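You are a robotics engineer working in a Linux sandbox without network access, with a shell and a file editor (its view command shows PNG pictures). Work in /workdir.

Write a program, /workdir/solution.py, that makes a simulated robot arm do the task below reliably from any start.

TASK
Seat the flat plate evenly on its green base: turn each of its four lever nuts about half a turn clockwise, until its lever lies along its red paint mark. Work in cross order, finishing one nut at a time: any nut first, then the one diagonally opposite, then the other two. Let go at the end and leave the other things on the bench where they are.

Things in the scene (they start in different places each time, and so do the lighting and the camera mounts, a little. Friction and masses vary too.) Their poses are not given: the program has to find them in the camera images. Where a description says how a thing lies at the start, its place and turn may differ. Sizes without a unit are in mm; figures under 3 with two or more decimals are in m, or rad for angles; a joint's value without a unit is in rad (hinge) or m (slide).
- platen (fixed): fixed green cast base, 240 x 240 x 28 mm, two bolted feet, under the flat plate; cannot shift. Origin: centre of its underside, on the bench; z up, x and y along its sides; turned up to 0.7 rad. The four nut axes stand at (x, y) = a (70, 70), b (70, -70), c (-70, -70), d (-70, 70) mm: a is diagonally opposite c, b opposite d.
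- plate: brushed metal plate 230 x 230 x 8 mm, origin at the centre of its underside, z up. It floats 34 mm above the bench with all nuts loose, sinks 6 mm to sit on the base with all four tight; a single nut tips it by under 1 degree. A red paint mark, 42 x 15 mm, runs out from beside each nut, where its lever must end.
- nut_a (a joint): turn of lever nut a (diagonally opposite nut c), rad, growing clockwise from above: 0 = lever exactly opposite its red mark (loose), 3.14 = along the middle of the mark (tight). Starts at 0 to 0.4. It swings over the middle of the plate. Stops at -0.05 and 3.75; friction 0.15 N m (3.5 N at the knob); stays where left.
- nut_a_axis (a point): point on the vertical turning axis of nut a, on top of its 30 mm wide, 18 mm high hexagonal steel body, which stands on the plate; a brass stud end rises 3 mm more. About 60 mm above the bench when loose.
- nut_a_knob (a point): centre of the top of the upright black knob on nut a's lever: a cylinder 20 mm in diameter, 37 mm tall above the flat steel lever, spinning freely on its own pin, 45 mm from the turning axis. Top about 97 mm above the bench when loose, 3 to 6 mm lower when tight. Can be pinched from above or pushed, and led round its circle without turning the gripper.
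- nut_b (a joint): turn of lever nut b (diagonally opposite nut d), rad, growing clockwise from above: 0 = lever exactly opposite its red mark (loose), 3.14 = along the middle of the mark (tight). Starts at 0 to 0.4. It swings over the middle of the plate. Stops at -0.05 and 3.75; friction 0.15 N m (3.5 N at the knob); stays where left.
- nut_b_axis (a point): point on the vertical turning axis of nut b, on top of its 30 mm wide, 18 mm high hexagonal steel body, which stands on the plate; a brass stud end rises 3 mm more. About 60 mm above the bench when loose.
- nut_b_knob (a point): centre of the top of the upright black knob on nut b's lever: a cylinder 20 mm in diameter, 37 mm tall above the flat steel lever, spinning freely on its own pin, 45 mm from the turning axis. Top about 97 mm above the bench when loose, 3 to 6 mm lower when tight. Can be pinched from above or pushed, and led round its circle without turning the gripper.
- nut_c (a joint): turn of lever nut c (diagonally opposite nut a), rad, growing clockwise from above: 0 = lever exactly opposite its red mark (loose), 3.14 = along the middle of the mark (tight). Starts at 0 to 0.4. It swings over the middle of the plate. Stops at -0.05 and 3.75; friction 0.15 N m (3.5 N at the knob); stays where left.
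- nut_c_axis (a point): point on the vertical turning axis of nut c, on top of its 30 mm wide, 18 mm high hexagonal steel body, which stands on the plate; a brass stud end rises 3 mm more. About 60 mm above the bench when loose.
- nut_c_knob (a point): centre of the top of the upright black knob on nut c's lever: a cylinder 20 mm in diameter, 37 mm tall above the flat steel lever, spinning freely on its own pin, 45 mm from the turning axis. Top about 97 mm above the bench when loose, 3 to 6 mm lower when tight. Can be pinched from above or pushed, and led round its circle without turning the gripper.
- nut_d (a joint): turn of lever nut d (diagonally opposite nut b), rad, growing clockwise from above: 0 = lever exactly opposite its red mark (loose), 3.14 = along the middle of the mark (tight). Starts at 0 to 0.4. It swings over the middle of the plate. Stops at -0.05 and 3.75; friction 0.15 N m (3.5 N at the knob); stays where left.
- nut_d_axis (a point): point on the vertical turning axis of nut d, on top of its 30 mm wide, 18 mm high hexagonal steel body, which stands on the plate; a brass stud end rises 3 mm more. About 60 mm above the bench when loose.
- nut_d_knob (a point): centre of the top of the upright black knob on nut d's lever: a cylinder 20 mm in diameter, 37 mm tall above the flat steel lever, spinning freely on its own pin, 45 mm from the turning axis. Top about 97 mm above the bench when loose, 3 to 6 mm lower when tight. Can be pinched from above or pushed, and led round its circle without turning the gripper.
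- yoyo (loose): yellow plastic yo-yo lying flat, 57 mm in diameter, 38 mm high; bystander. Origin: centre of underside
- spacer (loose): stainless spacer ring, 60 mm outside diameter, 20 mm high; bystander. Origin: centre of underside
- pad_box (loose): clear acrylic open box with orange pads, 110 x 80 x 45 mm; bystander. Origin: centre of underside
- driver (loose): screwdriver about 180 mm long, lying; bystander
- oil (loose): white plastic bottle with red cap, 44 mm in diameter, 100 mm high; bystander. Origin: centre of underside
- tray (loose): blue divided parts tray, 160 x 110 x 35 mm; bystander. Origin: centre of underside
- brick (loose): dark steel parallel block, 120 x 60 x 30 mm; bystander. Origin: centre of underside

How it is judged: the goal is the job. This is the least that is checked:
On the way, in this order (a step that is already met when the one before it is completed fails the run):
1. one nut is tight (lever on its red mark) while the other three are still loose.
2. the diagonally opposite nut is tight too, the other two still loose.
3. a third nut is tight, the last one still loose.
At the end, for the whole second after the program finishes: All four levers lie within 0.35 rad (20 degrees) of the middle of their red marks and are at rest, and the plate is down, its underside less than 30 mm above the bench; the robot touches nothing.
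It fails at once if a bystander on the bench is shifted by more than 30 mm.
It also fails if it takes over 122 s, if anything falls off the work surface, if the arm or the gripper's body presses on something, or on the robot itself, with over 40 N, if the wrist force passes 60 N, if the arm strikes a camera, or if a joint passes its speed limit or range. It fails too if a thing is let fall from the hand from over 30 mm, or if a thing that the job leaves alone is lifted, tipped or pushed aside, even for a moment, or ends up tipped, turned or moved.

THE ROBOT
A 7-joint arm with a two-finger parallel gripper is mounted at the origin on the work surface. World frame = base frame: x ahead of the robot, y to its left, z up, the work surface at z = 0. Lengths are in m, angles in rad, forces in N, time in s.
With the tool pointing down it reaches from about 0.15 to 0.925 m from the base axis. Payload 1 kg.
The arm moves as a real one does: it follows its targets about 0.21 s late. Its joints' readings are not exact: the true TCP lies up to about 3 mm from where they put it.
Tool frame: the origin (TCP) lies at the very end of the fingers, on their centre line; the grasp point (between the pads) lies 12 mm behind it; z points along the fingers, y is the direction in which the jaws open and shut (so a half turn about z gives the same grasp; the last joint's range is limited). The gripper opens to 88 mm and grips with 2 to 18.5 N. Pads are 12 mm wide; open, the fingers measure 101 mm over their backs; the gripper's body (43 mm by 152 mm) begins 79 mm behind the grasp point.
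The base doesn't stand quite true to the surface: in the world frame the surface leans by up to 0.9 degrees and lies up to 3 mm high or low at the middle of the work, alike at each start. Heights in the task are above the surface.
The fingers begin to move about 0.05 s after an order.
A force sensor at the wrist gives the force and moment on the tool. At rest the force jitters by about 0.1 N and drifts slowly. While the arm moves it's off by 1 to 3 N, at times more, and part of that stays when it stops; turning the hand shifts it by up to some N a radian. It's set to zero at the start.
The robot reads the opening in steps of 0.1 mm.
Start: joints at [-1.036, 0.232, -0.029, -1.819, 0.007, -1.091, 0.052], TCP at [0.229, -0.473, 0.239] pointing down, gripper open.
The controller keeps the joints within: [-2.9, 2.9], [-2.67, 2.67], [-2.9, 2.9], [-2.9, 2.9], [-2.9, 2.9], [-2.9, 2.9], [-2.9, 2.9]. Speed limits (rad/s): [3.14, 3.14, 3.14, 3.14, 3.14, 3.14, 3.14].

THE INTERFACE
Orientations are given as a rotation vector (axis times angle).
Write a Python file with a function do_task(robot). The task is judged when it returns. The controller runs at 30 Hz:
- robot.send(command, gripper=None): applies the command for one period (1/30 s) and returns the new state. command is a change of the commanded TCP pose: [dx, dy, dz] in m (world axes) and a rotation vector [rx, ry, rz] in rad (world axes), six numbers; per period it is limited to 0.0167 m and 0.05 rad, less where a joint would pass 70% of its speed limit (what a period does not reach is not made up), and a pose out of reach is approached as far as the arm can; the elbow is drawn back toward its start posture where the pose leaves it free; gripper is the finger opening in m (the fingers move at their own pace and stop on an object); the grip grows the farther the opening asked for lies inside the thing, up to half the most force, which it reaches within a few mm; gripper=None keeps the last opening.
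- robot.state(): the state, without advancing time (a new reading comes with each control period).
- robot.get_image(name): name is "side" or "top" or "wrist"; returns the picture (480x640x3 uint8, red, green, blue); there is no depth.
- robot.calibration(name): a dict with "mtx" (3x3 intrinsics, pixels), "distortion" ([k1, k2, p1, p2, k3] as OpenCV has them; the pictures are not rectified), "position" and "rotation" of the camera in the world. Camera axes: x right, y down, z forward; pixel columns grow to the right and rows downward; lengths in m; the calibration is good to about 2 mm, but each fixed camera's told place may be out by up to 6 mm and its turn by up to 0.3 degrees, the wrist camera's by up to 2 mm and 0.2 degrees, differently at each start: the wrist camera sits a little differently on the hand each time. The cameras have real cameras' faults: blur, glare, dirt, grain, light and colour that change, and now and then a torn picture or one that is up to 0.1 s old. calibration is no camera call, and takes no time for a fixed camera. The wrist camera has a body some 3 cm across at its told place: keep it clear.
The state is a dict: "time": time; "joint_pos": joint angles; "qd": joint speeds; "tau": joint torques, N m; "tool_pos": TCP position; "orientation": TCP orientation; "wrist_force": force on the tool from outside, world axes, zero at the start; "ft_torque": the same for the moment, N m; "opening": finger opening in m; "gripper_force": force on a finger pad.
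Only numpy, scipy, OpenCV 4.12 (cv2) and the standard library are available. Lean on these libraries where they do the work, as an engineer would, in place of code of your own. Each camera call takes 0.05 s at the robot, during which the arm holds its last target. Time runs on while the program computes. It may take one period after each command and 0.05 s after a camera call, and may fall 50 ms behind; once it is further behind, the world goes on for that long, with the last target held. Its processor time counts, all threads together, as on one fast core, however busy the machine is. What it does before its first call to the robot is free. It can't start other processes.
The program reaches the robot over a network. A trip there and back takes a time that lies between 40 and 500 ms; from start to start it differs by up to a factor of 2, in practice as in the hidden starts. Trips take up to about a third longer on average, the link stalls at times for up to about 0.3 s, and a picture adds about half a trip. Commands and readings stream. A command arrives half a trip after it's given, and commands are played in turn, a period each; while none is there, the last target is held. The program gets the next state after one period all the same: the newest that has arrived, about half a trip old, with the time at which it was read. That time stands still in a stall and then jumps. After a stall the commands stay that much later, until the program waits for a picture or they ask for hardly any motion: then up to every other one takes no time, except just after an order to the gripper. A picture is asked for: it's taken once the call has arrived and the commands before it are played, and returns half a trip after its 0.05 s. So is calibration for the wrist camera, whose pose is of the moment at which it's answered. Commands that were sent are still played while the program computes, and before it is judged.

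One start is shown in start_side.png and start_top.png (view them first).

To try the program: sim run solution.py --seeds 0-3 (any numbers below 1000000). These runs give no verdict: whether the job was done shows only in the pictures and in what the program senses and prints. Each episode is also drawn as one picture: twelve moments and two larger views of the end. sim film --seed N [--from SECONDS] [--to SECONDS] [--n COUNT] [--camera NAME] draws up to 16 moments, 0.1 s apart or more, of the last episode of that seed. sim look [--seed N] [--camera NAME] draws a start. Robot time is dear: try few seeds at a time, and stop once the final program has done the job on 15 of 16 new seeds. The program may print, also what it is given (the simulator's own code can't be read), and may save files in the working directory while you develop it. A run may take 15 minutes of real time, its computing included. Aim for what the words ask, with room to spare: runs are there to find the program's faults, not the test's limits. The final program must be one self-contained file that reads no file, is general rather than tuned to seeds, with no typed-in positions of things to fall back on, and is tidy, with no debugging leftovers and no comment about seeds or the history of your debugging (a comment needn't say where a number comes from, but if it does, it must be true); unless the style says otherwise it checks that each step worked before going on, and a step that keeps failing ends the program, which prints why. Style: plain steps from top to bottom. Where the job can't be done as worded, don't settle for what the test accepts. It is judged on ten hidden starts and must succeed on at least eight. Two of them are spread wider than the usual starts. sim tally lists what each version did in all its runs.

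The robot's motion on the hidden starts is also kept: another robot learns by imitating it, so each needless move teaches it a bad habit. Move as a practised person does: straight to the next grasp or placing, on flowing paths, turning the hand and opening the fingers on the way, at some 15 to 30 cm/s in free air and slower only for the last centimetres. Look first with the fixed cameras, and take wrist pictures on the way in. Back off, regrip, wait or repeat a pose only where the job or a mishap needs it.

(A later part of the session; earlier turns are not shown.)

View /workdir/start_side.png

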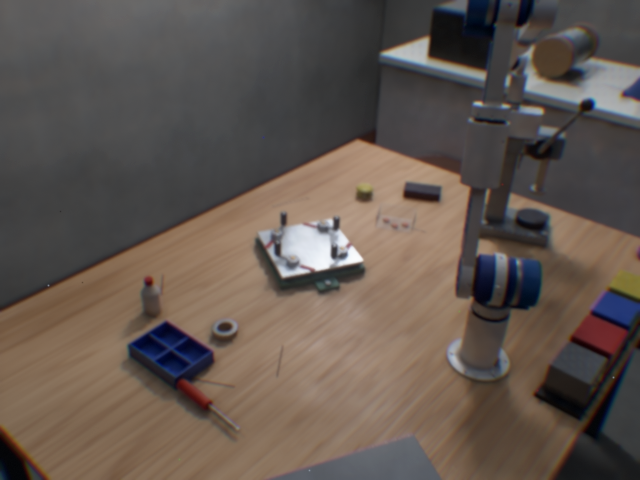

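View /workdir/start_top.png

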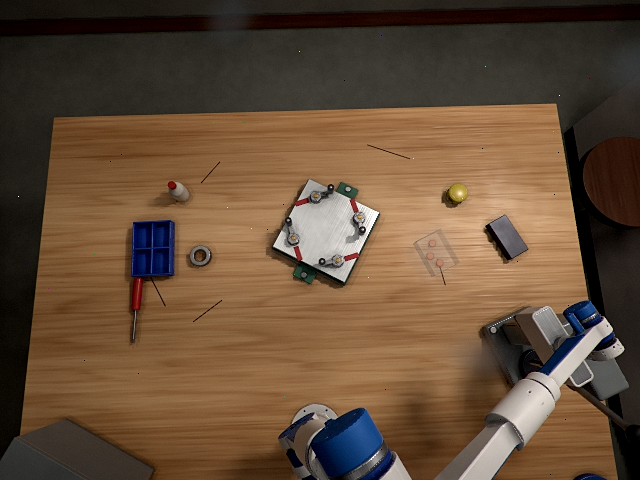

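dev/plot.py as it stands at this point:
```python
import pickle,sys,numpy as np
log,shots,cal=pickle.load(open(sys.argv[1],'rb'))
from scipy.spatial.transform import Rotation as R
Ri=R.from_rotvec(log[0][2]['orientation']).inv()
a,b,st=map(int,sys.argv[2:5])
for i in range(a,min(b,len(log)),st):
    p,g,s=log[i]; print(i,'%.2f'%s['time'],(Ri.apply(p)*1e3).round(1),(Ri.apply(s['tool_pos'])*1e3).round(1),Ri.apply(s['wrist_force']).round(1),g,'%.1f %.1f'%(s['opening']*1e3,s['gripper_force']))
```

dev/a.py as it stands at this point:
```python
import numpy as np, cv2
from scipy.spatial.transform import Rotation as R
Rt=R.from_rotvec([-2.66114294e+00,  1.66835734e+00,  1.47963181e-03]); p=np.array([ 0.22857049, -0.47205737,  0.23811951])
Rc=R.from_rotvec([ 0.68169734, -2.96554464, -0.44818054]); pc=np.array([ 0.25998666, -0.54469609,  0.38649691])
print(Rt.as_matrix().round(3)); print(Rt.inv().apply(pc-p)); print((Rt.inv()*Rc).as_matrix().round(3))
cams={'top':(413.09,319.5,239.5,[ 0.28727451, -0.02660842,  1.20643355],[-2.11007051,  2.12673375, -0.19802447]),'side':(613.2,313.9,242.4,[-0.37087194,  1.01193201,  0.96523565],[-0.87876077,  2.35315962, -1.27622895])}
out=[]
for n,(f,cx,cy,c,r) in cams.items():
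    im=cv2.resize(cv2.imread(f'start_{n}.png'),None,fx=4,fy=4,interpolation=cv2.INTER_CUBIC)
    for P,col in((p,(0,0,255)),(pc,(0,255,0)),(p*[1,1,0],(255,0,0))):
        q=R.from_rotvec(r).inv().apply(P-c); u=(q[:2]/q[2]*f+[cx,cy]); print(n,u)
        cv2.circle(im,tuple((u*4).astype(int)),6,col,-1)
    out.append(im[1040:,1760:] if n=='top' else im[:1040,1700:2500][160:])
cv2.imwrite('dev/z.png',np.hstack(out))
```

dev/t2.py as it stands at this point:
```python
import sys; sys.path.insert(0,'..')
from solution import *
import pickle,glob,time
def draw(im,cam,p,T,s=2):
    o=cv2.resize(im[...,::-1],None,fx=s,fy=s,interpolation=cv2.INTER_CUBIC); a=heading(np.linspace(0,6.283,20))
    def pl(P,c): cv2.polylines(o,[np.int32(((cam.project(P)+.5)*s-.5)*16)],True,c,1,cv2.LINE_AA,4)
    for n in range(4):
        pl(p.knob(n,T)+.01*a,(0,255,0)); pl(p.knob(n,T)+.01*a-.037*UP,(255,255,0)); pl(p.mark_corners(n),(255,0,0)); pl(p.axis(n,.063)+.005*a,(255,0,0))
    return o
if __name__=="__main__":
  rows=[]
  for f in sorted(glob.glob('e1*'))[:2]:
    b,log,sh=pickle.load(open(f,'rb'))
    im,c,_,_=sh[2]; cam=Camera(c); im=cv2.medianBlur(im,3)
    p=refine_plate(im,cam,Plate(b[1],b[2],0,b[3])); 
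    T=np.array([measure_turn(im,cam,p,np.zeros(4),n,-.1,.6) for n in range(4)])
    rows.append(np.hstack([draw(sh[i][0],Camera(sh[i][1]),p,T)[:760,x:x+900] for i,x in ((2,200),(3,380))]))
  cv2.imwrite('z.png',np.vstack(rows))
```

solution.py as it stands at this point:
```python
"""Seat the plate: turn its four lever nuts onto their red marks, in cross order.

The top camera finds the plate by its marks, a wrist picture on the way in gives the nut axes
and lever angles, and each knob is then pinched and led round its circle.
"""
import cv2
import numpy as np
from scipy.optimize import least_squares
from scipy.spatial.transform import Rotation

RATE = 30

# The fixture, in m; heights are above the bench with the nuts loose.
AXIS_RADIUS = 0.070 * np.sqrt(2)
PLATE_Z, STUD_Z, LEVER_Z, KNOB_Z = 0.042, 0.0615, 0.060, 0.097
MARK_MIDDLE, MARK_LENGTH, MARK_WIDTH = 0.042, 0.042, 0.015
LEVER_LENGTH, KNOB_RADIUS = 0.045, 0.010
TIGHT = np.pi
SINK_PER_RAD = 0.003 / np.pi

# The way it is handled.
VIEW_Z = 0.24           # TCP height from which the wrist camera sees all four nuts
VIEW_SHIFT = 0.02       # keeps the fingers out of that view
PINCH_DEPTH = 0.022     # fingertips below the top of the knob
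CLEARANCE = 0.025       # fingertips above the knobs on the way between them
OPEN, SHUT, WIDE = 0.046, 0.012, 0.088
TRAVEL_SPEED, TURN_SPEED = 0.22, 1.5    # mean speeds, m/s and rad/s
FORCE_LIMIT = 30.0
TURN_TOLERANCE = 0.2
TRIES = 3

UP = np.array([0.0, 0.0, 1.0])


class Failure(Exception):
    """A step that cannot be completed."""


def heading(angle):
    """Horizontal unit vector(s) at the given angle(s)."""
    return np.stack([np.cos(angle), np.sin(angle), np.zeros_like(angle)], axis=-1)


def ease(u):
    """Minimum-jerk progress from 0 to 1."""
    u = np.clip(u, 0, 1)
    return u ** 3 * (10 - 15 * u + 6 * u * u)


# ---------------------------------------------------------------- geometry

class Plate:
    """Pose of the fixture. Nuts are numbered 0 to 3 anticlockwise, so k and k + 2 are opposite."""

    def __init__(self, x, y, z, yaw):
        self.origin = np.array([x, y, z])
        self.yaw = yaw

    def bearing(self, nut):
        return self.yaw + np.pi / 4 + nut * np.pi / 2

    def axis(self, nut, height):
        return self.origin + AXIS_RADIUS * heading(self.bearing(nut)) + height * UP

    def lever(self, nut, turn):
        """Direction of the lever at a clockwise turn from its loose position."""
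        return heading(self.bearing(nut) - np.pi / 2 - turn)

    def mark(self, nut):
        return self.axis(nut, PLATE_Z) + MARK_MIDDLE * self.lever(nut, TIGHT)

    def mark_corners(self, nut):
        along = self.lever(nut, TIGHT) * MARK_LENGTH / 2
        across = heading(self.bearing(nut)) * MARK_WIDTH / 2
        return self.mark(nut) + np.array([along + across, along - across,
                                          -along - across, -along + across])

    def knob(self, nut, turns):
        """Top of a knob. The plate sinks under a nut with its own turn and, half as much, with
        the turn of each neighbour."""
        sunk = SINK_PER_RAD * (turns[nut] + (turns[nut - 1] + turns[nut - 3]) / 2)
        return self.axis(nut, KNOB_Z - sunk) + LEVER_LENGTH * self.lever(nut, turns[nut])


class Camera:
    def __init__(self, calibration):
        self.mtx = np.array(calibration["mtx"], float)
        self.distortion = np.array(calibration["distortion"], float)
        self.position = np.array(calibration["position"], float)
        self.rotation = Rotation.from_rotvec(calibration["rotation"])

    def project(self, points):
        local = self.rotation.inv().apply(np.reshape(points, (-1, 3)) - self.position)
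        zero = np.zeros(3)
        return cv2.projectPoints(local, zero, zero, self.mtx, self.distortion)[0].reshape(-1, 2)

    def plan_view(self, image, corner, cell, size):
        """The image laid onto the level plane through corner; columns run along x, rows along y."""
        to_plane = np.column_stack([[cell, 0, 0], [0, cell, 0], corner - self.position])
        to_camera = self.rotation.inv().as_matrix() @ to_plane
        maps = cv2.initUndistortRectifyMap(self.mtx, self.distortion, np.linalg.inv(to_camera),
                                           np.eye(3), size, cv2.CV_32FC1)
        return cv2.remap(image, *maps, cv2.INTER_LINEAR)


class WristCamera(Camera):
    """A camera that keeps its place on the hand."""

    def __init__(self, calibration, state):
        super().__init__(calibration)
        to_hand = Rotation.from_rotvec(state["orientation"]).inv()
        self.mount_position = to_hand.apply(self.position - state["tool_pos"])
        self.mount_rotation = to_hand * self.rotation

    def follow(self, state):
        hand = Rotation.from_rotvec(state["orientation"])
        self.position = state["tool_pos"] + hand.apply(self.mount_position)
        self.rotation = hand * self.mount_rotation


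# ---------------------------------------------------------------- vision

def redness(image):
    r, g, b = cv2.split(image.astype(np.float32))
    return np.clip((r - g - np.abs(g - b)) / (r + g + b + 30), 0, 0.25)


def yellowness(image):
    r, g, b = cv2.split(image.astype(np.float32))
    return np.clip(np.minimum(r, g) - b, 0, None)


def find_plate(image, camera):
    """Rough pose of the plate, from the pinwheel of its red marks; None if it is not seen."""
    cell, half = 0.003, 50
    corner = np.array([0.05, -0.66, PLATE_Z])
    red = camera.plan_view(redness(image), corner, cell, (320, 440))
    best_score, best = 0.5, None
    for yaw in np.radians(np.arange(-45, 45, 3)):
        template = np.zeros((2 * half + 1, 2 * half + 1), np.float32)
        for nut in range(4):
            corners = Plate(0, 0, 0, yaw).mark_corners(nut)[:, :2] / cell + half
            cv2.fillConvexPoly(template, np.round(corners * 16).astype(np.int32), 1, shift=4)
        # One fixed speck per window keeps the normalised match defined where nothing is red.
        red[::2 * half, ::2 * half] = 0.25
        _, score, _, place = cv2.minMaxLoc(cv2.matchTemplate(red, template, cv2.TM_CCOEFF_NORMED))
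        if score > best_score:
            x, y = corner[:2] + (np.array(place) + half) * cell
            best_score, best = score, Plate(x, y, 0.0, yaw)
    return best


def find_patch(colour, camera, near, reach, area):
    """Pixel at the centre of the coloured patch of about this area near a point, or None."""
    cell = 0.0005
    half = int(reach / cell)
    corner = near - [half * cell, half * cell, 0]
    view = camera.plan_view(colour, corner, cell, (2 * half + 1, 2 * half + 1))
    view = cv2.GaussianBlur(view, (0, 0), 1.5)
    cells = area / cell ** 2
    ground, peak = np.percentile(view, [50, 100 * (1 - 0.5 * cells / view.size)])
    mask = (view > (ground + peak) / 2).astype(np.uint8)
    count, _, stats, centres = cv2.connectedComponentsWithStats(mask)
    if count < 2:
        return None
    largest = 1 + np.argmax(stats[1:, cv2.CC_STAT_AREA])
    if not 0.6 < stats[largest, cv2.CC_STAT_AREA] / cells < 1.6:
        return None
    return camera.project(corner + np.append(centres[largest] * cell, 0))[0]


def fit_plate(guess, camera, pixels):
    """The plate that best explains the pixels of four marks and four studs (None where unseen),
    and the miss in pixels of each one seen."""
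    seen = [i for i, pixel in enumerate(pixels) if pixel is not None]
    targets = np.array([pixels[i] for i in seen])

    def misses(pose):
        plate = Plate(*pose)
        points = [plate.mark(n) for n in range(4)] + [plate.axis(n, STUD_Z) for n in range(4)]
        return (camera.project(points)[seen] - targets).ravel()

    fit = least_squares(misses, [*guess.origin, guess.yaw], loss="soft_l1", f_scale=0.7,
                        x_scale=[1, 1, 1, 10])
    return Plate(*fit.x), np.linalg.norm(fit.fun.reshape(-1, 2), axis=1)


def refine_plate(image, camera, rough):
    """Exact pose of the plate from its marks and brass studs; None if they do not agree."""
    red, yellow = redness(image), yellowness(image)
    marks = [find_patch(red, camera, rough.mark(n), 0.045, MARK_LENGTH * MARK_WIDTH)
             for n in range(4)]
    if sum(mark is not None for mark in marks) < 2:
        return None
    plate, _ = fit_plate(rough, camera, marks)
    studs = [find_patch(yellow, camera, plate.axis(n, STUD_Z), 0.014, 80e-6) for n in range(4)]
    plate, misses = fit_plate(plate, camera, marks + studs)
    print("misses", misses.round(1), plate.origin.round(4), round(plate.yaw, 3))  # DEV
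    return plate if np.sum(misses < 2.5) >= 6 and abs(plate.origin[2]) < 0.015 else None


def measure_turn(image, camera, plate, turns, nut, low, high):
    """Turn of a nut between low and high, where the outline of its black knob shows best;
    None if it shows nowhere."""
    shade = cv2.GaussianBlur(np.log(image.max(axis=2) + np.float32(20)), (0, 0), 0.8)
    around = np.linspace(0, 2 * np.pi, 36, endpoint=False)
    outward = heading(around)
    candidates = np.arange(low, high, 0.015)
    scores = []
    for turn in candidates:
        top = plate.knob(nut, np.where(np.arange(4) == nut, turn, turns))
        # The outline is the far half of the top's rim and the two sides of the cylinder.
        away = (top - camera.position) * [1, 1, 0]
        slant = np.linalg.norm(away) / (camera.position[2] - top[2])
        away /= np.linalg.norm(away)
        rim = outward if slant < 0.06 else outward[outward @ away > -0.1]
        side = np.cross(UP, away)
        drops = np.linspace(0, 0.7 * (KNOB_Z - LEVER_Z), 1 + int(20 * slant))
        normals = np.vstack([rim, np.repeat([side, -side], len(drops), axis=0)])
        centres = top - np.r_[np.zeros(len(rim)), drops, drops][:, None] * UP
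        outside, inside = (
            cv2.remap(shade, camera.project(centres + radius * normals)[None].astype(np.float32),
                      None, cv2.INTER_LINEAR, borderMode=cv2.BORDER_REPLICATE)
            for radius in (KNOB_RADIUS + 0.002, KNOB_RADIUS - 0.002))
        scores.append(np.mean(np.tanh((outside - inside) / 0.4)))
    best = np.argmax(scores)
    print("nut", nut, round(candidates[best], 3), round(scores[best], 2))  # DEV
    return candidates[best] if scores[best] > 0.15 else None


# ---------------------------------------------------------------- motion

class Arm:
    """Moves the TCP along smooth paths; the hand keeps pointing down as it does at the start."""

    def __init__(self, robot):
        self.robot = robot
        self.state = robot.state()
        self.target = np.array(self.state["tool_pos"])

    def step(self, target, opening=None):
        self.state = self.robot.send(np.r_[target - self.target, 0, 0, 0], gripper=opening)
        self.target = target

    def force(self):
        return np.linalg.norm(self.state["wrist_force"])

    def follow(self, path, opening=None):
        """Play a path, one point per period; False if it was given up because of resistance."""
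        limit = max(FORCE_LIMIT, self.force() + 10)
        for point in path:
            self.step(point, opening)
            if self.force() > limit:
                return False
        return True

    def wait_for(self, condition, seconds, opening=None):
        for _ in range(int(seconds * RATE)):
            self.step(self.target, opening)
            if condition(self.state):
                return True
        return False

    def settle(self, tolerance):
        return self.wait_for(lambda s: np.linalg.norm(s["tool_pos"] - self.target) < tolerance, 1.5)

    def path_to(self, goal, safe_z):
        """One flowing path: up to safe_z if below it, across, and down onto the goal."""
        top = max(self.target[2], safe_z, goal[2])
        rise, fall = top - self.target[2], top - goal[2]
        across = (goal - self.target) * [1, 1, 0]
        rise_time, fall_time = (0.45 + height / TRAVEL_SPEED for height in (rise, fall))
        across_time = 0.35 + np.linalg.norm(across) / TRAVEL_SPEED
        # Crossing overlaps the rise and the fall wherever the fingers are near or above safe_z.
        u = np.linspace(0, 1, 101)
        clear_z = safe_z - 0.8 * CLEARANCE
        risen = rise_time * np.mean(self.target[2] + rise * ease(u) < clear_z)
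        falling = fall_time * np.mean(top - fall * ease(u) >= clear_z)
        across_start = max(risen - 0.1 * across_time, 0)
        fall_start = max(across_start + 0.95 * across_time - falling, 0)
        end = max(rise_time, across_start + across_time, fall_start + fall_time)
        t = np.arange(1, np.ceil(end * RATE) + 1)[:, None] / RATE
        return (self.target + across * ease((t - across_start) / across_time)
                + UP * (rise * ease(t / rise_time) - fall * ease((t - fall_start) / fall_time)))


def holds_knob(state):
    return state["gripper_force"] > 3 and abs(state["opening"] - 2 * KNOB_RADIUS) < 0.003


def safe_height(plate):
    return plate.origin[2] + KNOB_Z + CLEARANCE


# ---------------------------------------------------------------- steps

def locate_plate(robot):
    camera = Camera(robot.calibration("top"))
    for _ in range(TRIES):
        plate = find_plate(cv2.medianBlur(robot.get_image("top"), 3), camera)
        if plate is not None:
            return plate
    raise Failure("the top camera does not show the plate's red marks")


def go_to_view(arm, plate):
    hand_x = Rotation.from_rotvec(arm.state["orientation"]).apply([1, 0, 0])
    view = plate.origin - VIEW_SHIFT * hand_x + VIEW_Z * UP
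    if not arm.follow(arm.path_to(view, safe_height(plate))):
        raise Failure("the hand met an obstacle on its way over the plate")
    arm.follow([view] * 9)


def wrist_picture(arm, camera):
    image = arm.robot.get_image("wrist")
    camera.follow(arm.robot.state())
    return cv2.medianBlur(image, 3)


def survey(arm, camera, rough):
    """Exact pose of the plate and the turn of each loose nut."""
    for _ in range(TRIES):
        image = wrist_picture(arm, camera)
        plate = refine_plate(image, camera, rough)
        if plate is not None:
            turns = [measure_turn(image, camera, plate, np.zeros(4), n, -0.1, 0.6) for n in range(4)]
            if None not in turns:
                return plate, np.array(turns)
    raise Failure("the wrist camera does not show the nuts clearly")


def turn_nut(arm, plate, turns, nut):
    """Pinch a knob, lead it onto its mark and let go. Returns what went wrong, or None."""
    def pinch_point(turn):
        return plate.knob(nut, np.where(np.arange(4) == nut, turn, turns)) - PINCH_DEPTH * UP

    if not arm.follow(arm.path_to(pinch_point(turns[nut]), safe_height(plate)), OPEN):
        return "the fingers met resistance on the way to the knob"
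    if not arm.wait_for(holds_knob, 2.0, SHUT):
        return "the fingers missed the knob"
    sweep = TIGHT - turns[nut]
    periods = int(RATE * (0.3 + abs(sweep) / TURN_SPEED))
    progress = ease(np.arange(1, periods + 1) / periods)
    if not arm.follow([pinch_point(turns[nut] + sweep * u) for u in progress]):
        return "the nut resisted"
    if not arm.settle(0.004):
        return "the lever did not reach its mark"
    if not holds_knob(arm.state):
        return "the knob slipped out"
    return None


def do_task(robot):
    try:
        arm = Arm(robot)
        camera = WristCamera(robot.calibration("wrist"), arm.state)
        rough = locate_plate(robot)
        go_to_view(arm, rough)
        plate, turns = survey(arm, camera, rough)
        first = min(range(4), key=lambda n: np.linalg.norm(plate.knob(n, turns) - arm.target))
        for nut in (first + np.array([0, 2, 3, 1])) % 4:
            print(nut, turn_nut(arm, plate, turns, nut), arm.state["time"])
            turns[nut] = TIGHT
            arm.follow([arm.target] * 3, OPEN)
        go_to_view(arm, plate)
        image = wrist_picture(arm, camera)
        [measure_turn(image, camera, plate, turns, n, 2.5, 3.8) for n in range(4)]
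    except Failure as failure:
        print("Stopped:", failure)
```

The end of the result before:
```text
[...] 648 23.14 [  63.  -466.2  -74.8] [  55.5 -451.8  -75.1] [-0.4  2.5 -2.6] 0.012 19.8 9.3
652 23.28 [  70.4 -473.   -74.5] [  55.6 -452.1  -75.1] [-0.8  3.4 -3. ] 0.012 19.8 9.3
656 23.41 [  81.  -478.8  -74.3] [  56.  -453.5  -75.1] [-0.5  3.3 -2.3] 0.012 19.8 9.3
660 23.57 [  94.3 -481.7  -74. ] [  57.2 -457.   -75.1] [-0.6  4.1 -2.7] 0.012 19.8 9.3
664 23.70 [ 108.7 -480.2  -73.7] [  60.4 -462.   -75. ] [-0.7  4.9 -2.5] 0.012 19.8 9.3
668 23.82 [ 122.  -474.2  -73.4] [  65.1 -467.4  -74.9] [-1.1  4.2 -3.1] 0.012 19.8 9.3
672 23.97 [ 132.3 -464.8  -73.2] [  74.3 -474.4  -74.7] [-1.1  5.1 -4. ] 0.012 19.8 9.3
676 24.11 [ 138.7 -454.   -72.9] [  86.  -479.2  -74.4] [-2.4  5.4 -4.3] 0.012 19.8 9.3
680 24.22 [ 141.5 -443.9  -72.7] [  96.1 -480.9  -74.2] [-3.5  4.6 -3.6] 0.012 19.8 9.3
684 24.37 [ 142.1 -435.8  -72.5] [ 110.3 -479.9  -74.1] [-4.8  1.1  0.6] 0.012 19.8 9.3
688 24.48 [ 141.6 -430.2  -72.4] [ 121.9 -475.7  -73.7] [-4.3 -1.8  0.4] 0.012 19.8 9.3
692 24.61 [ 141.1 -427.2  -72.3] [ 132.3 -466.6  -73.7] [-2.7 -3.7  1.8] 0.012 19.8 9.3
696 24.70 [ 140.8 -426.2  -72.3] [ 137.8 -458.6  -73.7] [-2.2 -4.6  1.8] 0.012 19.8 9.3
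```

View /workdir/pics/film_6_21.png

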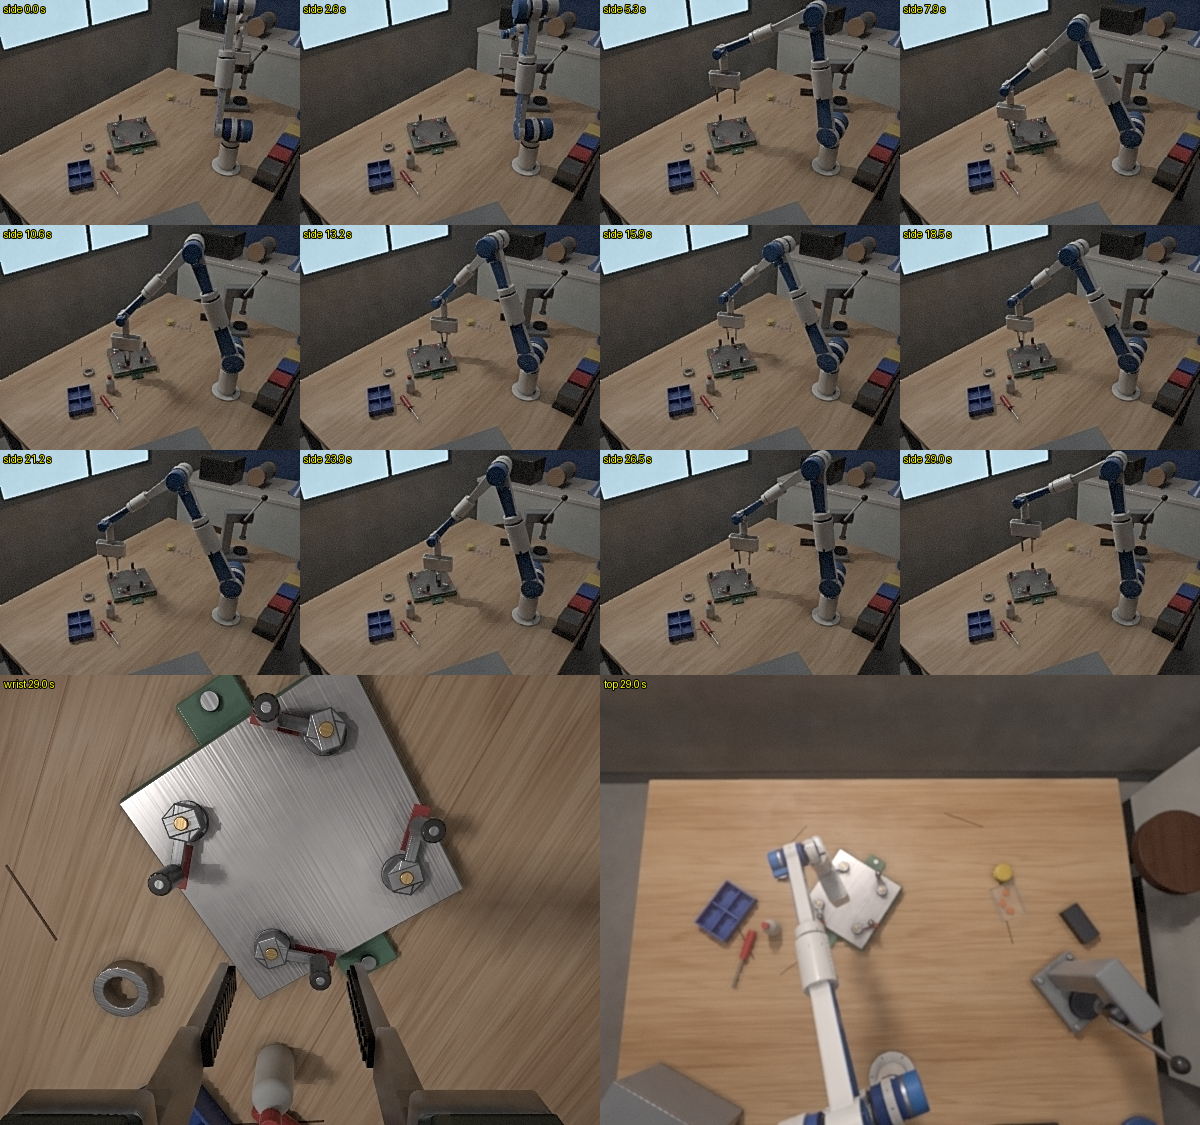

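```bash
cd /workdir; sim film --seed 20 --from 0.9 --to 2.4 --n 12 --camera wrist;  python3 dev/plot.py dev/run_84861211.pkl 0 50 3; python3 dev/plot.py dev/run_84861211.pkl 120 700 8
```

```text
picture: /workdir/pics/part_0_20.png
0 0.85 [ 5.242e+02 -1.000e-01 -2.387e+02] [ 5.242e+02 -1.000e-01 -2.387e+02] [ 0.1 -0.  -0. ] None 88.1 0.0
3 0.95 [ 523.9   -0.7 -239. ] [ 5.242e+02 -1.000e-01 -2.387e+02] [-0.2 -0.2 -0. ] None 88.1 0.0
6 1.07 [ 522.5   -3.2 -239.7] [ 5.242e+02 -1.000e-01 -2.387e+02] [0.2 0.1 0. ] None 88.1 0.0
9 1.17 [ 519.6   -8.6 -240.4] [ 5.242e+02 -1.000e-01 -2.387e+02] [-0.   0.3  0.1] None 88.1 0.0
12 1.27 [ 514.8  -17.5 -240.6] [ 5.242e+02 -1.000e-01 -2.387e+02] [-0.2  0.2  0.1] None 88.1 0.0
15 1.35 [ 508.   -30.3 -240.6] [ 5.242e+02 -1.000e-01 -2.387e+02] [ 0.1  0.  -0.1] None 88.1 0.0
18 1.46 [ 499.   -47.  -240.6] [ 5.242e+02 -4.000e-01 -2.393e+02] [-0.   0.1 -0.1] None 88.1 0.0
21 1.49 [ 488.   -67.5 -240.6] [ 524.2   -0.8 -239.7] [ 0.1  0.2 -0.1] None 88.1 0.0
24 1.58 [ 475.1  -91.4 -240.6] [ 523.    -2.8 -240.5] [ 0.1  0.6 -0.1] None 88.1 0.0
27 1.76 [ 460.7 -118.1 -240.5] [ 516.7  -14.2 -240.9] [-0.4  0.  -0.3] None 88.1 0.0
30 1.85 [ 445.2 -147.1 -240.5] [ 511.4  -24.6 -241. ] [-0.7  0.2 -0.2] None 88.1 0.0
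33 1.94 [ 428.8 -177.5 -240.5] [ 504.3  -38.1 -241. ] [-0.4 -0.4  0.4] None 88.1 0.0
36 2.05 [ 412.1 -208.5 -240.5] [ 493.9  -57.9 -241.1] [-0.4 -0.3 -0.6] None 88.1 0.0
39 2.14 [ 395.6 -239.2 -240.5] [ 483.4  -77.9 -241.1] [ 0.2 -0.3 -0.6] None 88.1 0.0
42 2.14 [ 379.7 -268.9 -240.4] [ 483.4  -77.9 -241.1] [ 0.2 -0.3 -0.6] None 88.1 0.0
45 2.36 [ 364.7 -296.7 -240.4] [ 453.3 -134.8 -241.2] [-0.4  0.7 -1. ] None 88.1 0.0
48 2.47 [ 351.2 -321.9 -240.4] [ 437.3 -164.6 -241.2] [-0.8 -0.4 -0.5] None 88.1 0.0
120 5.54 [ 226.4 -412.9  -76.7] [ 230.8 -413.3 -145.6] [-0.7  0.2 -0.6] 0.012 46.0 0.0
128 5.88 [ 226.4 -412.9  -76.7] [ 225.9 -412.8  -86.7] [-0.2  0.   0.1] 0.012 46.0 0.0
136 6.13 [ 226.4 -412.9  -76.7] [ 226.8 -412.5  -78.3] [ 0.3 -0.4  0.2] 0.012 19.8 9.3
144 6.41 [ 228.2 -413.2  -76.6] [ 226.6 -411.8  -77. ] [-0.5  0.8 -2.3] 0.012 19.8 9.3
152 6.68 [ 238.4 -413.   -76.4] [ 226.8 -412.2  -76.9] [-0.2  1.7 -1.7] 0.012 19.8 9.3
160 6.92 [ 257.4 -405.9  -76. ] [ 227.5 -412.7  -76.8] [-1.6  2.  -2. ] 0.012 19.8 9.3
168 7.21 [ 274.4 -384.9  -75.5] [ 234.6 -413.5  -76.6] [-4.2  1.7 -2.9] 0.012 19.8 9.3
176 7.47 [ 276.  -356.7  -74.9] [ 252.8 -409.   -76.5] [-4.9 -0.4 -2.4] 0.012 19.8 9.3
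184 7.74 [ 264.3 -336.5  -74.3] [ 272.2 -392.   -75.9] [-3.9 -3.3 -0.8] 0.012 19.8 9.3
192 8.01 [ 252.9 -328.2  -74. ] [ 278.4 -363.9  -76. ] [-0.5 -4.5  0.8] 0.012 19.8 9.3
200 8.27 [ 248.9 -326.4  -73.9] [ 270.  -340.6  -75.4] [ 1.9 -3.6  1. ] 0.012 19.8 9.3
208 8.55 [ 248.8 -326.4  -73.9] [ 256.7 -328.8  -74.7] [ 3.2 -2.1  0.1] 0.012 19.8 9.3
216 8.82 [ 248.8 -326.4  -74. ] [ 250.6 -325.9  -74.3] [ 3.5 -0.8 -0.7] 0.046 19.8 9.3
224 9.08 [ 248.8 -326.4  -93.6] [ 249.5 -325.8  -74.3] [ 3.8 -0.3 -0.6] 0.046 19.8 9.3
232 9.35 [ 268.4 -334.3 -122.4] [ 247.2 -324.9  -73.7] [-0.1 -0.2 -0.5] 0.046 44.9 0.0
240 9.61 [ 329.6 -358.7 -124.1] [ 248.6 -325.6  -88.6] [-0.1 -0.2 -0.1] 0.046 46.0 0.0
248 9.83 [ 394.2 -384.5 -124.2] [ 258.6 -331.3 -114.1] [-0.8  0.1 -0.4] 0.046 46.0 0.0
256 10.14 [ 419.6 -394.6 -107. ] [ 315.6 -354.9 -126. ] [-0.6  0.6  0.4] 0.046 46.0 0.0
264 10.42 [ 420.1 -394.8  -78.7] [ 383.2 -379.8 -126.4] [-0.1  0.7 -0.8] 0.046 46.0 0.0
272 10.67 [ 420.1 -394.8  -76.8] [ 415.1 -392.3 -113.9] [-0.2 -0.1  0.3] 0.012 46.0 0.0
280 10.92 [ 420.1 -394.8  -76.8] [ 420.2 -394.9  -86.9] [-0.7 -0.1  0.1] 0.012 46.0 0.0
288 11.22 [ 420.1 -394.8  -76.8] [ 420.7 -394.1  -78.1] [-0.1  2.1 -1.9] 0.012 19.8 9.3
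296 11.45 [ 417.4 -394.7  -76.8] [ 420.9 -394.1  -77.6] [-0.2  1.4 -1.8] 0.012 19.8 9.3
304 11.74 [ 405.5 -396.3  -76.5] [ 420.9 -394.4  -77.3] [-0.2  1.7 -1.8] 0.012 19.8 9.3
312 11.97 [ 386.2 -407.2  -76. ] [ 420.7 -394.4  -76.8] [ 1.3  1.3 -2.7] 0.012 19.8 9.3
320 12.27 [ 373.  -431.9  -75.4] [ 411.1 -394.9  -77.2] [ 4.2  1.6 -2.3] 0.012 19.8 9.3
328 12.53 [ 376.7 -459.2  -74.8] [ 392.2 -402.6  -76.6] [ 3.1  3.7 -2.8] 0.012 19.8 9.3
336 12.80 [ 390.  -475.5  -74.4] [ 374.9 -424.2  -76. ] [ 1.1  4.4 -4.3] 0.012 19.8 9.3
344 13.06 [ 399.2 -480.9  -74.1] [ 373.6 -451.9  -75.1] [-0.6  3.8 -5.8] 0.012 19.8 9.3
352 13.35 [ 401.1 -481.7  -74.1] [ 385.2 -473.   -74.2] [-1.5  5.  -4.3] 0.012 19.8 9.3
360 13.60 [ 401.1 -481.7  -74.1] [ 395.9 -479.9  -73.9] [-2.   4.8 -3.8] 0.012 19.8 9.3
368 13.88 [ 401.1 -481.7  -75.4] [ 400.3 -481.5  -74. ] [-2.1  4.  -2.3] 0.046 19.8 9.3
376 14.10 [ 400.6 -481.8 -103. ] [ 401.3 -482.   -74.3] [-0.5  1.8 -0.4] 0.046 21.1 1.0
384 14.40 [ 369.8 -493.9 -124. ] [ 401.2 -483.4  -75.9] [-0.  -0.7 -0.1] 0.046 45.9 0.0
392 14.68 [ 333.9 -508.  -111.5] [ 400.3 -482.5 -102.8] [ 0.6 -0.1 -0.5] 0.046 46.0 0.0
400 14.95 [ 332.6 -508.5  -79. ] [ 371.5 -494.9 -123.2] [ 0.2 -0.  -0.6] 0.046 46.0 0.0
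408 15.22 [ 332.6 -508.5  -74. ] [ 338.3 -507.4 -113.1] [ 0.1 -0.  -0.5] 0.012 46.0 0.0
416 15.46 [ 332.6 -508.5  -74. ] [ 333.2 -508.2  -85. ] [-0.4  0.  -0.5] 0.012 46.0 0.0
424 15.73 [ 332.6 -508.5  -74. ] [ 333.3 -508.4  -75.5] [-0.   0.9 -3. ] 0.012 19.8 9.3
432 16.02 [ 333.  -506.8  -74. ] [ 333.7 -508.5  -75.3] [-0.2  1.7 -5. ] 0.012 19.8 9.3
440 16.27 [ 334.3 -497.   -73.8] [ 333.7 -508.5  -75.2] [-0.2  1.6 -6. ] 0.012 19.8 9.3
448 16.50 [ 330.1 -477.5  -73.3] [ 333.8 -508.5  -75. ] [-0.1  0.8 -8. ] 0.012 19.8 9.3
456 16.78 [ 311.9 -457.5  -72.7] [ 333.2 -505.1  -75.4] [ 0.4 -4.5 -5.6] 0.012 19.8 9.3
464 17.07 [ 283.6 -451.8  -72.1] [ 331.7 -485.7  -75.8] [ 3.5 -3.6 -6.9] 0.012 19.8 9.3
472 17.35 [ 260.7 -461.6  -71.5] [ 318.6 -462.4  -76. ] [ 6.9 -0.1 -9.7] 0.012 19.8 9.3
480 17.62 [ 250.2 -474.1  -71.2] [ 294.5 -450.2  -75.6] [  6.2   7.6 -17.5] 0.012 19.8 9.3
488 17.88 [ 247.5 -479.7  -71. ] [ 270.  -456.5  -74. ] [  0.5   7.5 -16.6] 0.012 19.8 9.3
496 18.15 [ 247.3 -480.2  -71. ] [ 254.9 -470.2  -73.7] [ -1.8   5.4 -15.9] 0.012 19.8 9.3
504 18.42 [ 247.3 -480.2  -71. ] [ 250.5 -477.6  -73.5] [ -2.    4.5 -14.3] 0.012 19.8 9.3
512 18.66 [ 247.3 -480.2  -71.1] [ 249.5 -479.2  -73.5] [ -1.3   3.9 -14.3] 0.046 19.8 9.3
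520 18.95 [ 247.3 -480.1  -91.1] [ 248.8 -479.9  -73.2] [ 0.4  0.7 -1.4] 0.046 20.5 0.6
528 19.19 [ 254.  -462.7 -121.7] [ 247.4 -479.6  -70.8] [ 0.  -0.6 -0. ] 0.046 45.4 0.0
536 19.48 [ 277.1 -403.2 -124.1] [ 247.  -479.5  -92.5] [-0.2  0.3  0.3] 0.046 46.0 0.0
544 19.74 [ 303.6 -334.9 -124.1] [ 255.5 -462.4 -120.3] [-0.1 -0.5  0.1] 0.046 46.0 0.0
552 20.02 [ 316.4 -301.9 -112.5] [ 279.  -401.5 -124.7] [-0. -1. -0.] 0.046 46.0 0.0
560 20.27 [ 317.1 -300.2  -79.7] [ 303.5 -338.2 -125. ] [-0.7 -0.1 -0.3] 0.046 46.0 0.0
568 20.55 [ 317.1 -300.2  -74. ] [ 316.4 -305.4 -111.7] [-0.6 -0.1  0. ] 0.012 46.0 0.0
576 20.81 [ 317.1 -300.2  -74. ] [ 317.7 -299.8  -83.3] [-0.3 -0.2  0.8] 0.012 46.0 0.0
584 21.05 [ 317.1 -300.2  -74. ] [ 317.7 -300.2  -75.4] [-0.2 -0.1 -0.1] 0.012 27.3 0.0
592 21.34 [ 316.9 -301.   -74. ] [ 317.9 -299.2  -74.7] [ 0.1  2.6 -1.9] 0.012 19.8 9.3
600 21.61 [ 315.7 -308.3  -73.8] [ 317.8 -299.4  -74.4] [ 0.2  3.3 -2. ] 0.012 19.8 9.3
608 21.86 [ 317.8 -325.6  -73.5] [ 317.4 -300.2  -74.3] [ 0.4  3.3 -2.5] 0.012 19.8 9.2
616 22.15 [ 332.3 -346.7  -72.9] [ 316.6 -306.1  -73.9] [ 0.   3.9 -3. ] 0.012 19.8 9.2
624 22.41 [ 359.4 -356.7  -72.3] [ 318.  -321.9  -73.8] [ 0.6  4.1 -3.1] 0.012 19.8 9.2
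632 22.68 [ 384.7 -349.7  -71.8] [ 329.6 -342.5  -73.3] [-0.1  5.5 -3.4] 0.012 19.8 9.3
640 22.92 [ 398.  -336.6  -71.4] [ 348.8 -354.6  -72.2] [-3.   4.  -3.4] 0.012 19.8 9.2
648 23.22 [ 402.1 -329.   -71.2] [ 376.8 -354.4  -71.3] [-4.6  0.1 -0.8] 0.012 19.8 9.2
656 23.46 [ 402.6 -327.9  -71.2] [ 393.3 -343.   -71.4] [-4.2 -1.7  1.6] 0.012 19.8 9.2
664 23.58 [ 402.6 -327.9  -71.2] [ 398.  -337.6  -71.5] [-3.7 -1.9  1.5] 0.012 19.8 9.2
672 23.98 [ 402.6 -327.9  -72. ] [ 403.2 -328.6  -71.5] [-3.5 -2.5  1.6] 0.046 19.8 9.2
680 24.27 [ 402.3 -328.1  -98.8] [ 403.6 -327.5  -71.7] [-3.1 -2.4  1.9] 0.046 19.8 9.2
688 24.53 [ 378.8 -346.4 -161.8] [ 405.6 -325.6  -72.2] [-0.6 -0.1  0.4] 0.046 40.7 0.0
696 24.78 [ 328.2 -385.8 -221.3] [ 403.3 -325.9  -76.7] [-0.5 -0.3  0.3] 0.046 46.0 0.0
```

View /workdir/pics/part_0_20.png

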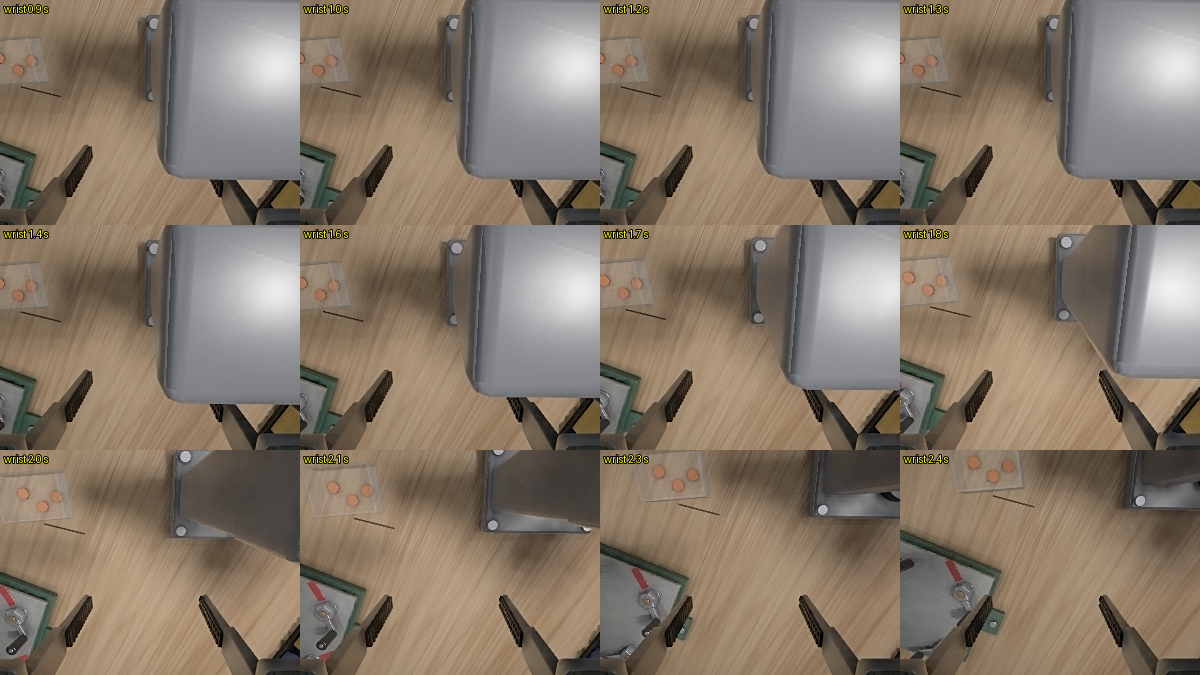

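```bash
cd /workdir; python3 - <<'E'
s=open('solution.py').read()
def rep(a,b):
    global s
    assert s.count(a)==1,a
    s=s.replace(a,b)
def between(a,b,new):
    global s
    i=s.index(a); j=s.index(b,i) if b else len(s)
    s=s[:i]+new+s[j:]
rep("PINCH_DEPTH = 0.022     # fingertips below the top of the knob","PINCH_DEPTH = 0.017     # fingertips below the top of the knob")
rep("OPEN, SHUT, WIDE = 0.046, 0.012, 0.088\nTRAVEL_SPEED, TURN_SPEED = 0.22, 1.5    # mean speeds, m/s and rad/s\nFORCE_LIMIT = 30.0\nTURN_TOLERANCE = 0.2\n",
"""OPEN, SHUT = 0.046, 0.012
TRAVEL_SPEED = 0.28     # m/s
TURN_SPEED = 2.0        # rad/s
RAMP_TIME = 0.4         # s to reach either speed
FORCE_LIMIT = 30.0      # N
TURN_TOLERANCE = 0.2    # rad
""")
between("def ease(u)","# -------",'''def glide(distance, speed):
    """Progress from 0 to 1, one value per period: speed up smoothly, cruise, slow down."""
    periods = int(np.ceil(RATE * (distance / speed + RAMP_TIME)))
    speeds = tukey(periods + 2, min(2 * RAMP_TIME * RATE / periods, 1))[1:-1]
    return np.cumsum(speeds) / speeds.sum()


def with_turn(turns, nut, turn):
    """The four turns, with that of one nut replaced."""
    return np.where(np.arange(4) == nut, turn, turns)


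''')
rep("from scipy.spatial","from scipy.signal.windows import tukey\nfrom scipy.spatial")
rep("plate.knob(nut, np.where(np.arange(4) == nut, turn, turns))\n","plate.knob(nut, with_turn(turns, nut, turn))\n")
rep("""        # One fixed speck per window keeps the normalised match defined where nothing is red.
        red[::2 * half, ::2 * half] = 0.25
""","")
rep("""(320, 440))
""","""(320, 440))
    # A speck in every window keeps the normalised match defined where nothing is red.
    red[::2 * half, ::2 * half] = 0.25
""")
between("    def follow(self, path","def holds_knob",'''    def follow(self, path, opening=None):
        """Play a path, one point per period; False if it was given up because of resistance."""
        limit = max(FORCE_LIMIT, self.force() + 10)
        for point in path:
            self.step(point, opening)
            if self.force() > limit:
                return False
        return True

    def hold(self, seconds, opening=None):
        for _ in range(round(seconds * RATE)):
            self.step(self.target, opening)

    def wait_for(self, condition, seconds, opening=None):
        for _ in range(round(seconds * RATE)):
            self.step(self.target, opening)
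            if condition(self.state):
                return True
        return False

    def path_to(self, goal, safe_z):
        """One flowing path: up to safe_z if below it, across, and down onto the goal."""
        top = max(self.target[2], safe_z, goal[2])
        moves = [(top - self.target[2]) * UP, (goal - self.target) * [1, 1, 0], (goal[2] - top) * UP]
        rise, cross, fall = (glide(np.linalg.norm(move), TRAVEL_SPEED) for move in moves)
        # The three overlap, but the hand all but stops crossing while below the knobs' tops.
        clear_z = safe_z - 0.8 * CLEARANCE
        rising_low = np.sum(self.target[2] + rise * moves[0][2] < clear_z)
        falling_high = np.sum(top + fall * moves[2][2] >= clear_z)
        cross_start = max(rising_low - 2, 0)
        starts = [0, cross_start, max(cross_start + len(cross) - 2 - falling_high, 0)]
        periods = np.arange(max(s + len(p) for s, p in zip(starts, (rise, cross, fall))))
        return self.target + sum(
            np.outer(np.interp(periods, start + np.arange(len(progress)), progress, left=0), move)
            for start, progress, move in zip(starts, (rise, cross, fall), moves))


''')
between("def go_to_view",None,'''def go_to_view(arm, plate):
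    hand_x = Rotation.from_rotvec(arm.state["orientation"]).apply([1, 0, 0])
    view = plate.origin - VIEW_SHIFT * hand_x + VIEW_Z * UP
    if not arm.follow(arm.path_to(view, safe_height(plate))):
        raise Failure("the hand met an obstacle on its way over the plate")
    arm.hold(0.3)   # the arm trails its target, and must be still for a picture


def wrist_picture(arm, camera):
    image = arm.robot.get_image("wrist")
    camera.follow(arm.robot.state())
    return cv2.medianBlur(image, 3)


def survey(arm, camera, rough):
    """Exact pose of the plate and the turn of each loose nut."""
    for attempt in range(TRIES):
        if attempt:
            # Glare, dirt on the lens or a finger hides less from a slightly different place.
            arm.follow(arm.path_to(arm.target + 0.02 * (heading(2.0 * attempt) + UP), 0))
            arm.hold(0.3)
        image = wrist_picture(arm, camera)
        plate = refine_plate(image, camera, rough)
        if plate is not None:
            turns = [measure_turn(image, camera, plate, np.zeros(4), n, LOOSE_RANGE)
                     for n in range(4)]
            if None not in turns:
                return plate, np.array(turns)
    raise Failure("the wrist camera does not show the nuts clearly")


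def inspect(arm, camera, plate, turns, nuts):
    """Withdraw above the plate and measure the turns of these nuts afresh."""
    go_to_view(arm, plate)
    arm.hold(0, WIDE)
    return turns


def lead_knob(arm, plate, turns, nut):
    """Pinch a knob and lead it onto its mark. Returns what went wrong, or None."""
    def pinch_point(turn):
        return plate.knob(nut, with_turn(turns, nut, turn)) - PINCH_DEPTH * UP

    if not arm.follow(arm.path_to(pinch_point(turns[nut]), safe_height(plate)), OPEN):
        return "the fingers met resistance on the way to the knob"
    if not arm.wait_for(holds_knob, 2.5, SHUT):
        return "the fingers missed the knob"
    sweep = TIGHT - turns[nut]
    if not arm.follow([pinch_point(turns[nut] + sweep * u) for u in glide(abs(sweep), TURN_SPEED)]):
        return "the nut resisted"
    if not arm.wait_for(lambda s: np.linalg.norm(s["tool_pos"] - arm.target) < 0.005, 2.5):
        return "the lever did not reach its mark"
    if not holds_knob(arm.state):
        return "the knob slipped out"
    return None


def tighten(arm, camera, plate, turns, nut):
    """Bring one lever onto its mark and let go; after a mishap, look and take it from there."""
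    for _ in range(TRIES):
        problem = lead_knob(arm, plate, turns, nut)
        arm.hold(0.1, OPEN)
        if problem is None:
            turns[nut] = TIGHT
            return
        print(f"Nut {nut}: {problem}.")
        turns[nut] = look_at_levers(arm, camera, plate, turns, [nut])[0]
        if abs(turns[nut] - TIGHT) < TURN_TOLERANCE:
            return
    raise Failure(f"nut {nut} would not turn onto its mark: {problem}")


def do_task(robot):
    try:
        # Find the plate with the top camera, then measure it with the wrist camera on the way in.
        arm = Arm(robot)
        camera = WristCamera(robot.calibration("wrist"), arm.state)
        rough = locate_plate(robot)
        go_to_view(arm, rough)
        plate, turns = survey(arm, camera, rough)

        # Cross order: the nearest nut, its opposite, the knob nearest to that one's mark, the last.
        first = min(range(4), key=lambda n: np.linalg.norm(plate.knob(n, turns) - arm.target))
        order = [(first + offset) % 4 for offset in (0, 2, 3, 1)]
        for nut in order:
            tighten(arm, camera, plate, turns, nut)

        # Withdraw, and see that every lever lies on its mark.
        for _ in range(TRIES):
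            turns[order] = look_at_levers(arm, camera, plate, turns, order)
            astray = [nut for nut in order if abs(turns[nut] - TIGHT) > TURN_TOLERANCE]
            if not astray:
                print("Done. Levers off their marks by", np.round(turns - TIGHT, 2), "rad.")
                return
            for nut in astray:
                tighten(arm, camera, plate, turns, nut)
        raise Failure("the levers do not stay on their marks")
    except Failure as failure:
        print(f"Stopped: {failure}.")
''')
between("def inspect(","def lead_knob",'''def look_at_levers(arm, camera, plate, turns, nuts):
    """Withdraw above the plate and measure the turns of these nuts afresh."""
    go_to_view(arm, plate)
    for attempt in range(TRIES):
        if attempt:
            shift_view(arm, attempt)
        image = wrist_picture(arm, camera)
        seen = [measure_turn(image, camera, plate, turns, nut, WHOLE_RANGE) for nut in nuts]
        if None not in seen:
            return seen
    raise Failure("the wrist camera does not show the levers clearly")


''')
rep('''            # Glare, dirt on the lens or a finger hides less from a slightly different place.
            arm.follow(arm.path_to(arm.target + 0.02 * (heading(2.0 * attempt) + UP), 0))
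            arm.hold(0.3)
''','''            shift_view(arm, attempt)
''')
between("def go_to_view","def wrist_picture",'''def move_to_look(arm, view, safe_z, opening=None):
    if not arm.follow(arm.path_to(view, safe_z), opening):
        raise Failure("the hand met an obstacle on its way over the plate")
    arm.hold(0.3)   # the arm trails its target, and must be still for a picture


def go_to_view(arm, plate):
    hand_x = Rotation.from_rotvec(arm.state["orientation"]).apply([1, 0, 0])
    move_to_look(arm, plate.origin - VIEW_SHIFT * hand_x + VIEW_Z * UP, safe_height(plate))


def shift_view(arm, attempt):
    """Look past glare or dirt on the lens from a little aside and higher up."""
    move_to_look(arm, arm.target + 0.025 * (heading(2.0 * attempt) + UP), 0.0)


''')
rep(", safe_z, opening=None):\n    if not arm.follow(arm.path_to(view, safe_z), opening)",", safe_z):\n    if not arm.follow(arm.path_to(view, safe_z))")
rep("nut, low, high):\n    \"\"\"Turn of a nut between low and high, where","nut, span):\n    \"\"\"Turn of a nut within a span, where")
rep("np.arange(low, high, 0.015)","np.arange(*span, 0.02)")
rep("SINK_PER_RAD =","LOOSE_RANGE, WHOLE_RANGE = (-0.1, 0.6), (-0.1, 3.8)\nSINK_PER_RAD =")
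open('solution.py','w').write(s)
E
cat > dev/t3.py <<'E'
import sys; sys.path.insert(0,'..')
from solution import *
import solution,pickle,glob,time
from t2 import draw
for f in sys.argv[1:]:
    log,shots,cal=pickle.load(open(f,'rb')); print(f)
    cam=WristCamera(*cal['wrist']); rough=find_plate(cv2.medianBlur(shots[0][1],3),Camera(cal['top'][0]))
    cam.follow(shots[1][2]); im=cv2.medianBlur(shots[1][1],3); p=refine_plate(im,cam,rough)
    T=np.array([measure_turn(im,cam,p,np.zeros(4),n,WHOLE_RANGE) for n in range(4)])
    cam.follow(shots[-1][2]); im=cv2.medianBlur(shots[-1][1],3);t=time.process_time()
    T=np.array([measure_turn(im,cam,p,np.zeros(4)+np.pi,n,WHOLE_RANGE) for n in range(4)]); print(time.process_time()-t)
class A(Arm):
    def __init__(s): s.target=np.array([0,0,.08])
print((A().path_to(np.array([.08,0,.08]),.122)*1e3).round(1)[:,[0,2]].tolist())
E
cd dev; python3 t3.py run_*.pkl
```

```text
run_72616302.pkl
misses [0.8 0.6 0.8 0.7 0.6 0.3 0.4 0.4] [0.5322 0.1236 0.0032] -0.575
nut 0 0.1 0.8
nut 1 0.04 0.85
nut 2 0.12 0.68
nut 3 0.26 0.7
nut 0 3.16 0.83
nut 1 3.1 0.85
nut 2 3.06 0.58
nut 3 3.12 0.67
0.1508125950000001
run_84861211.pkl
misses [0.8 0.2 0.5 0.4 0.4 0.3 0.1 1.4] [ 0.5053 -0.1165  0.0018] 0.034
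nut 0 0.1 0.58
nut 1 0.24 0.78
nut 2 0.1 0.7
nut 3 0.3 0.83
nut 0 3.18 0.81
nut 1 3.06 0.81
nut 2 3.06 0.86
nut 3 3.12 0.43
0.15143159699999997
[[0.0, 80.1], [0.0, 80.7], [0.0, 81.9], [0.0, 83.8], [0.0, 86.5], [0.0, 90.0], [0.1, 94.1], [0.7, 98.7], [2.0, 103.3], [4.1, 107.9], [7.2, 112.0], [11.4, 115.5], [16.5, 118.2], [22.5, 120.1], [29.2, 121.3], [36.4, 121.9], [43.6, 122.0], [50.8, 121.9], [57.5, 121.3], [63.5, 120.1], [68.6, 118.2], [72.8, 115.5], [75.9, 112.0], [78.0, 107.9], [79.3, 103.3], [79.9, 98.7], [80.0, 94.1], [80.0, 90.0], [80.0, 86.5], [80.0, 83.8], [80.0, 81.9], [80.0, 80.7], [80.0, 80.1], [80.0, 80.0]]
```

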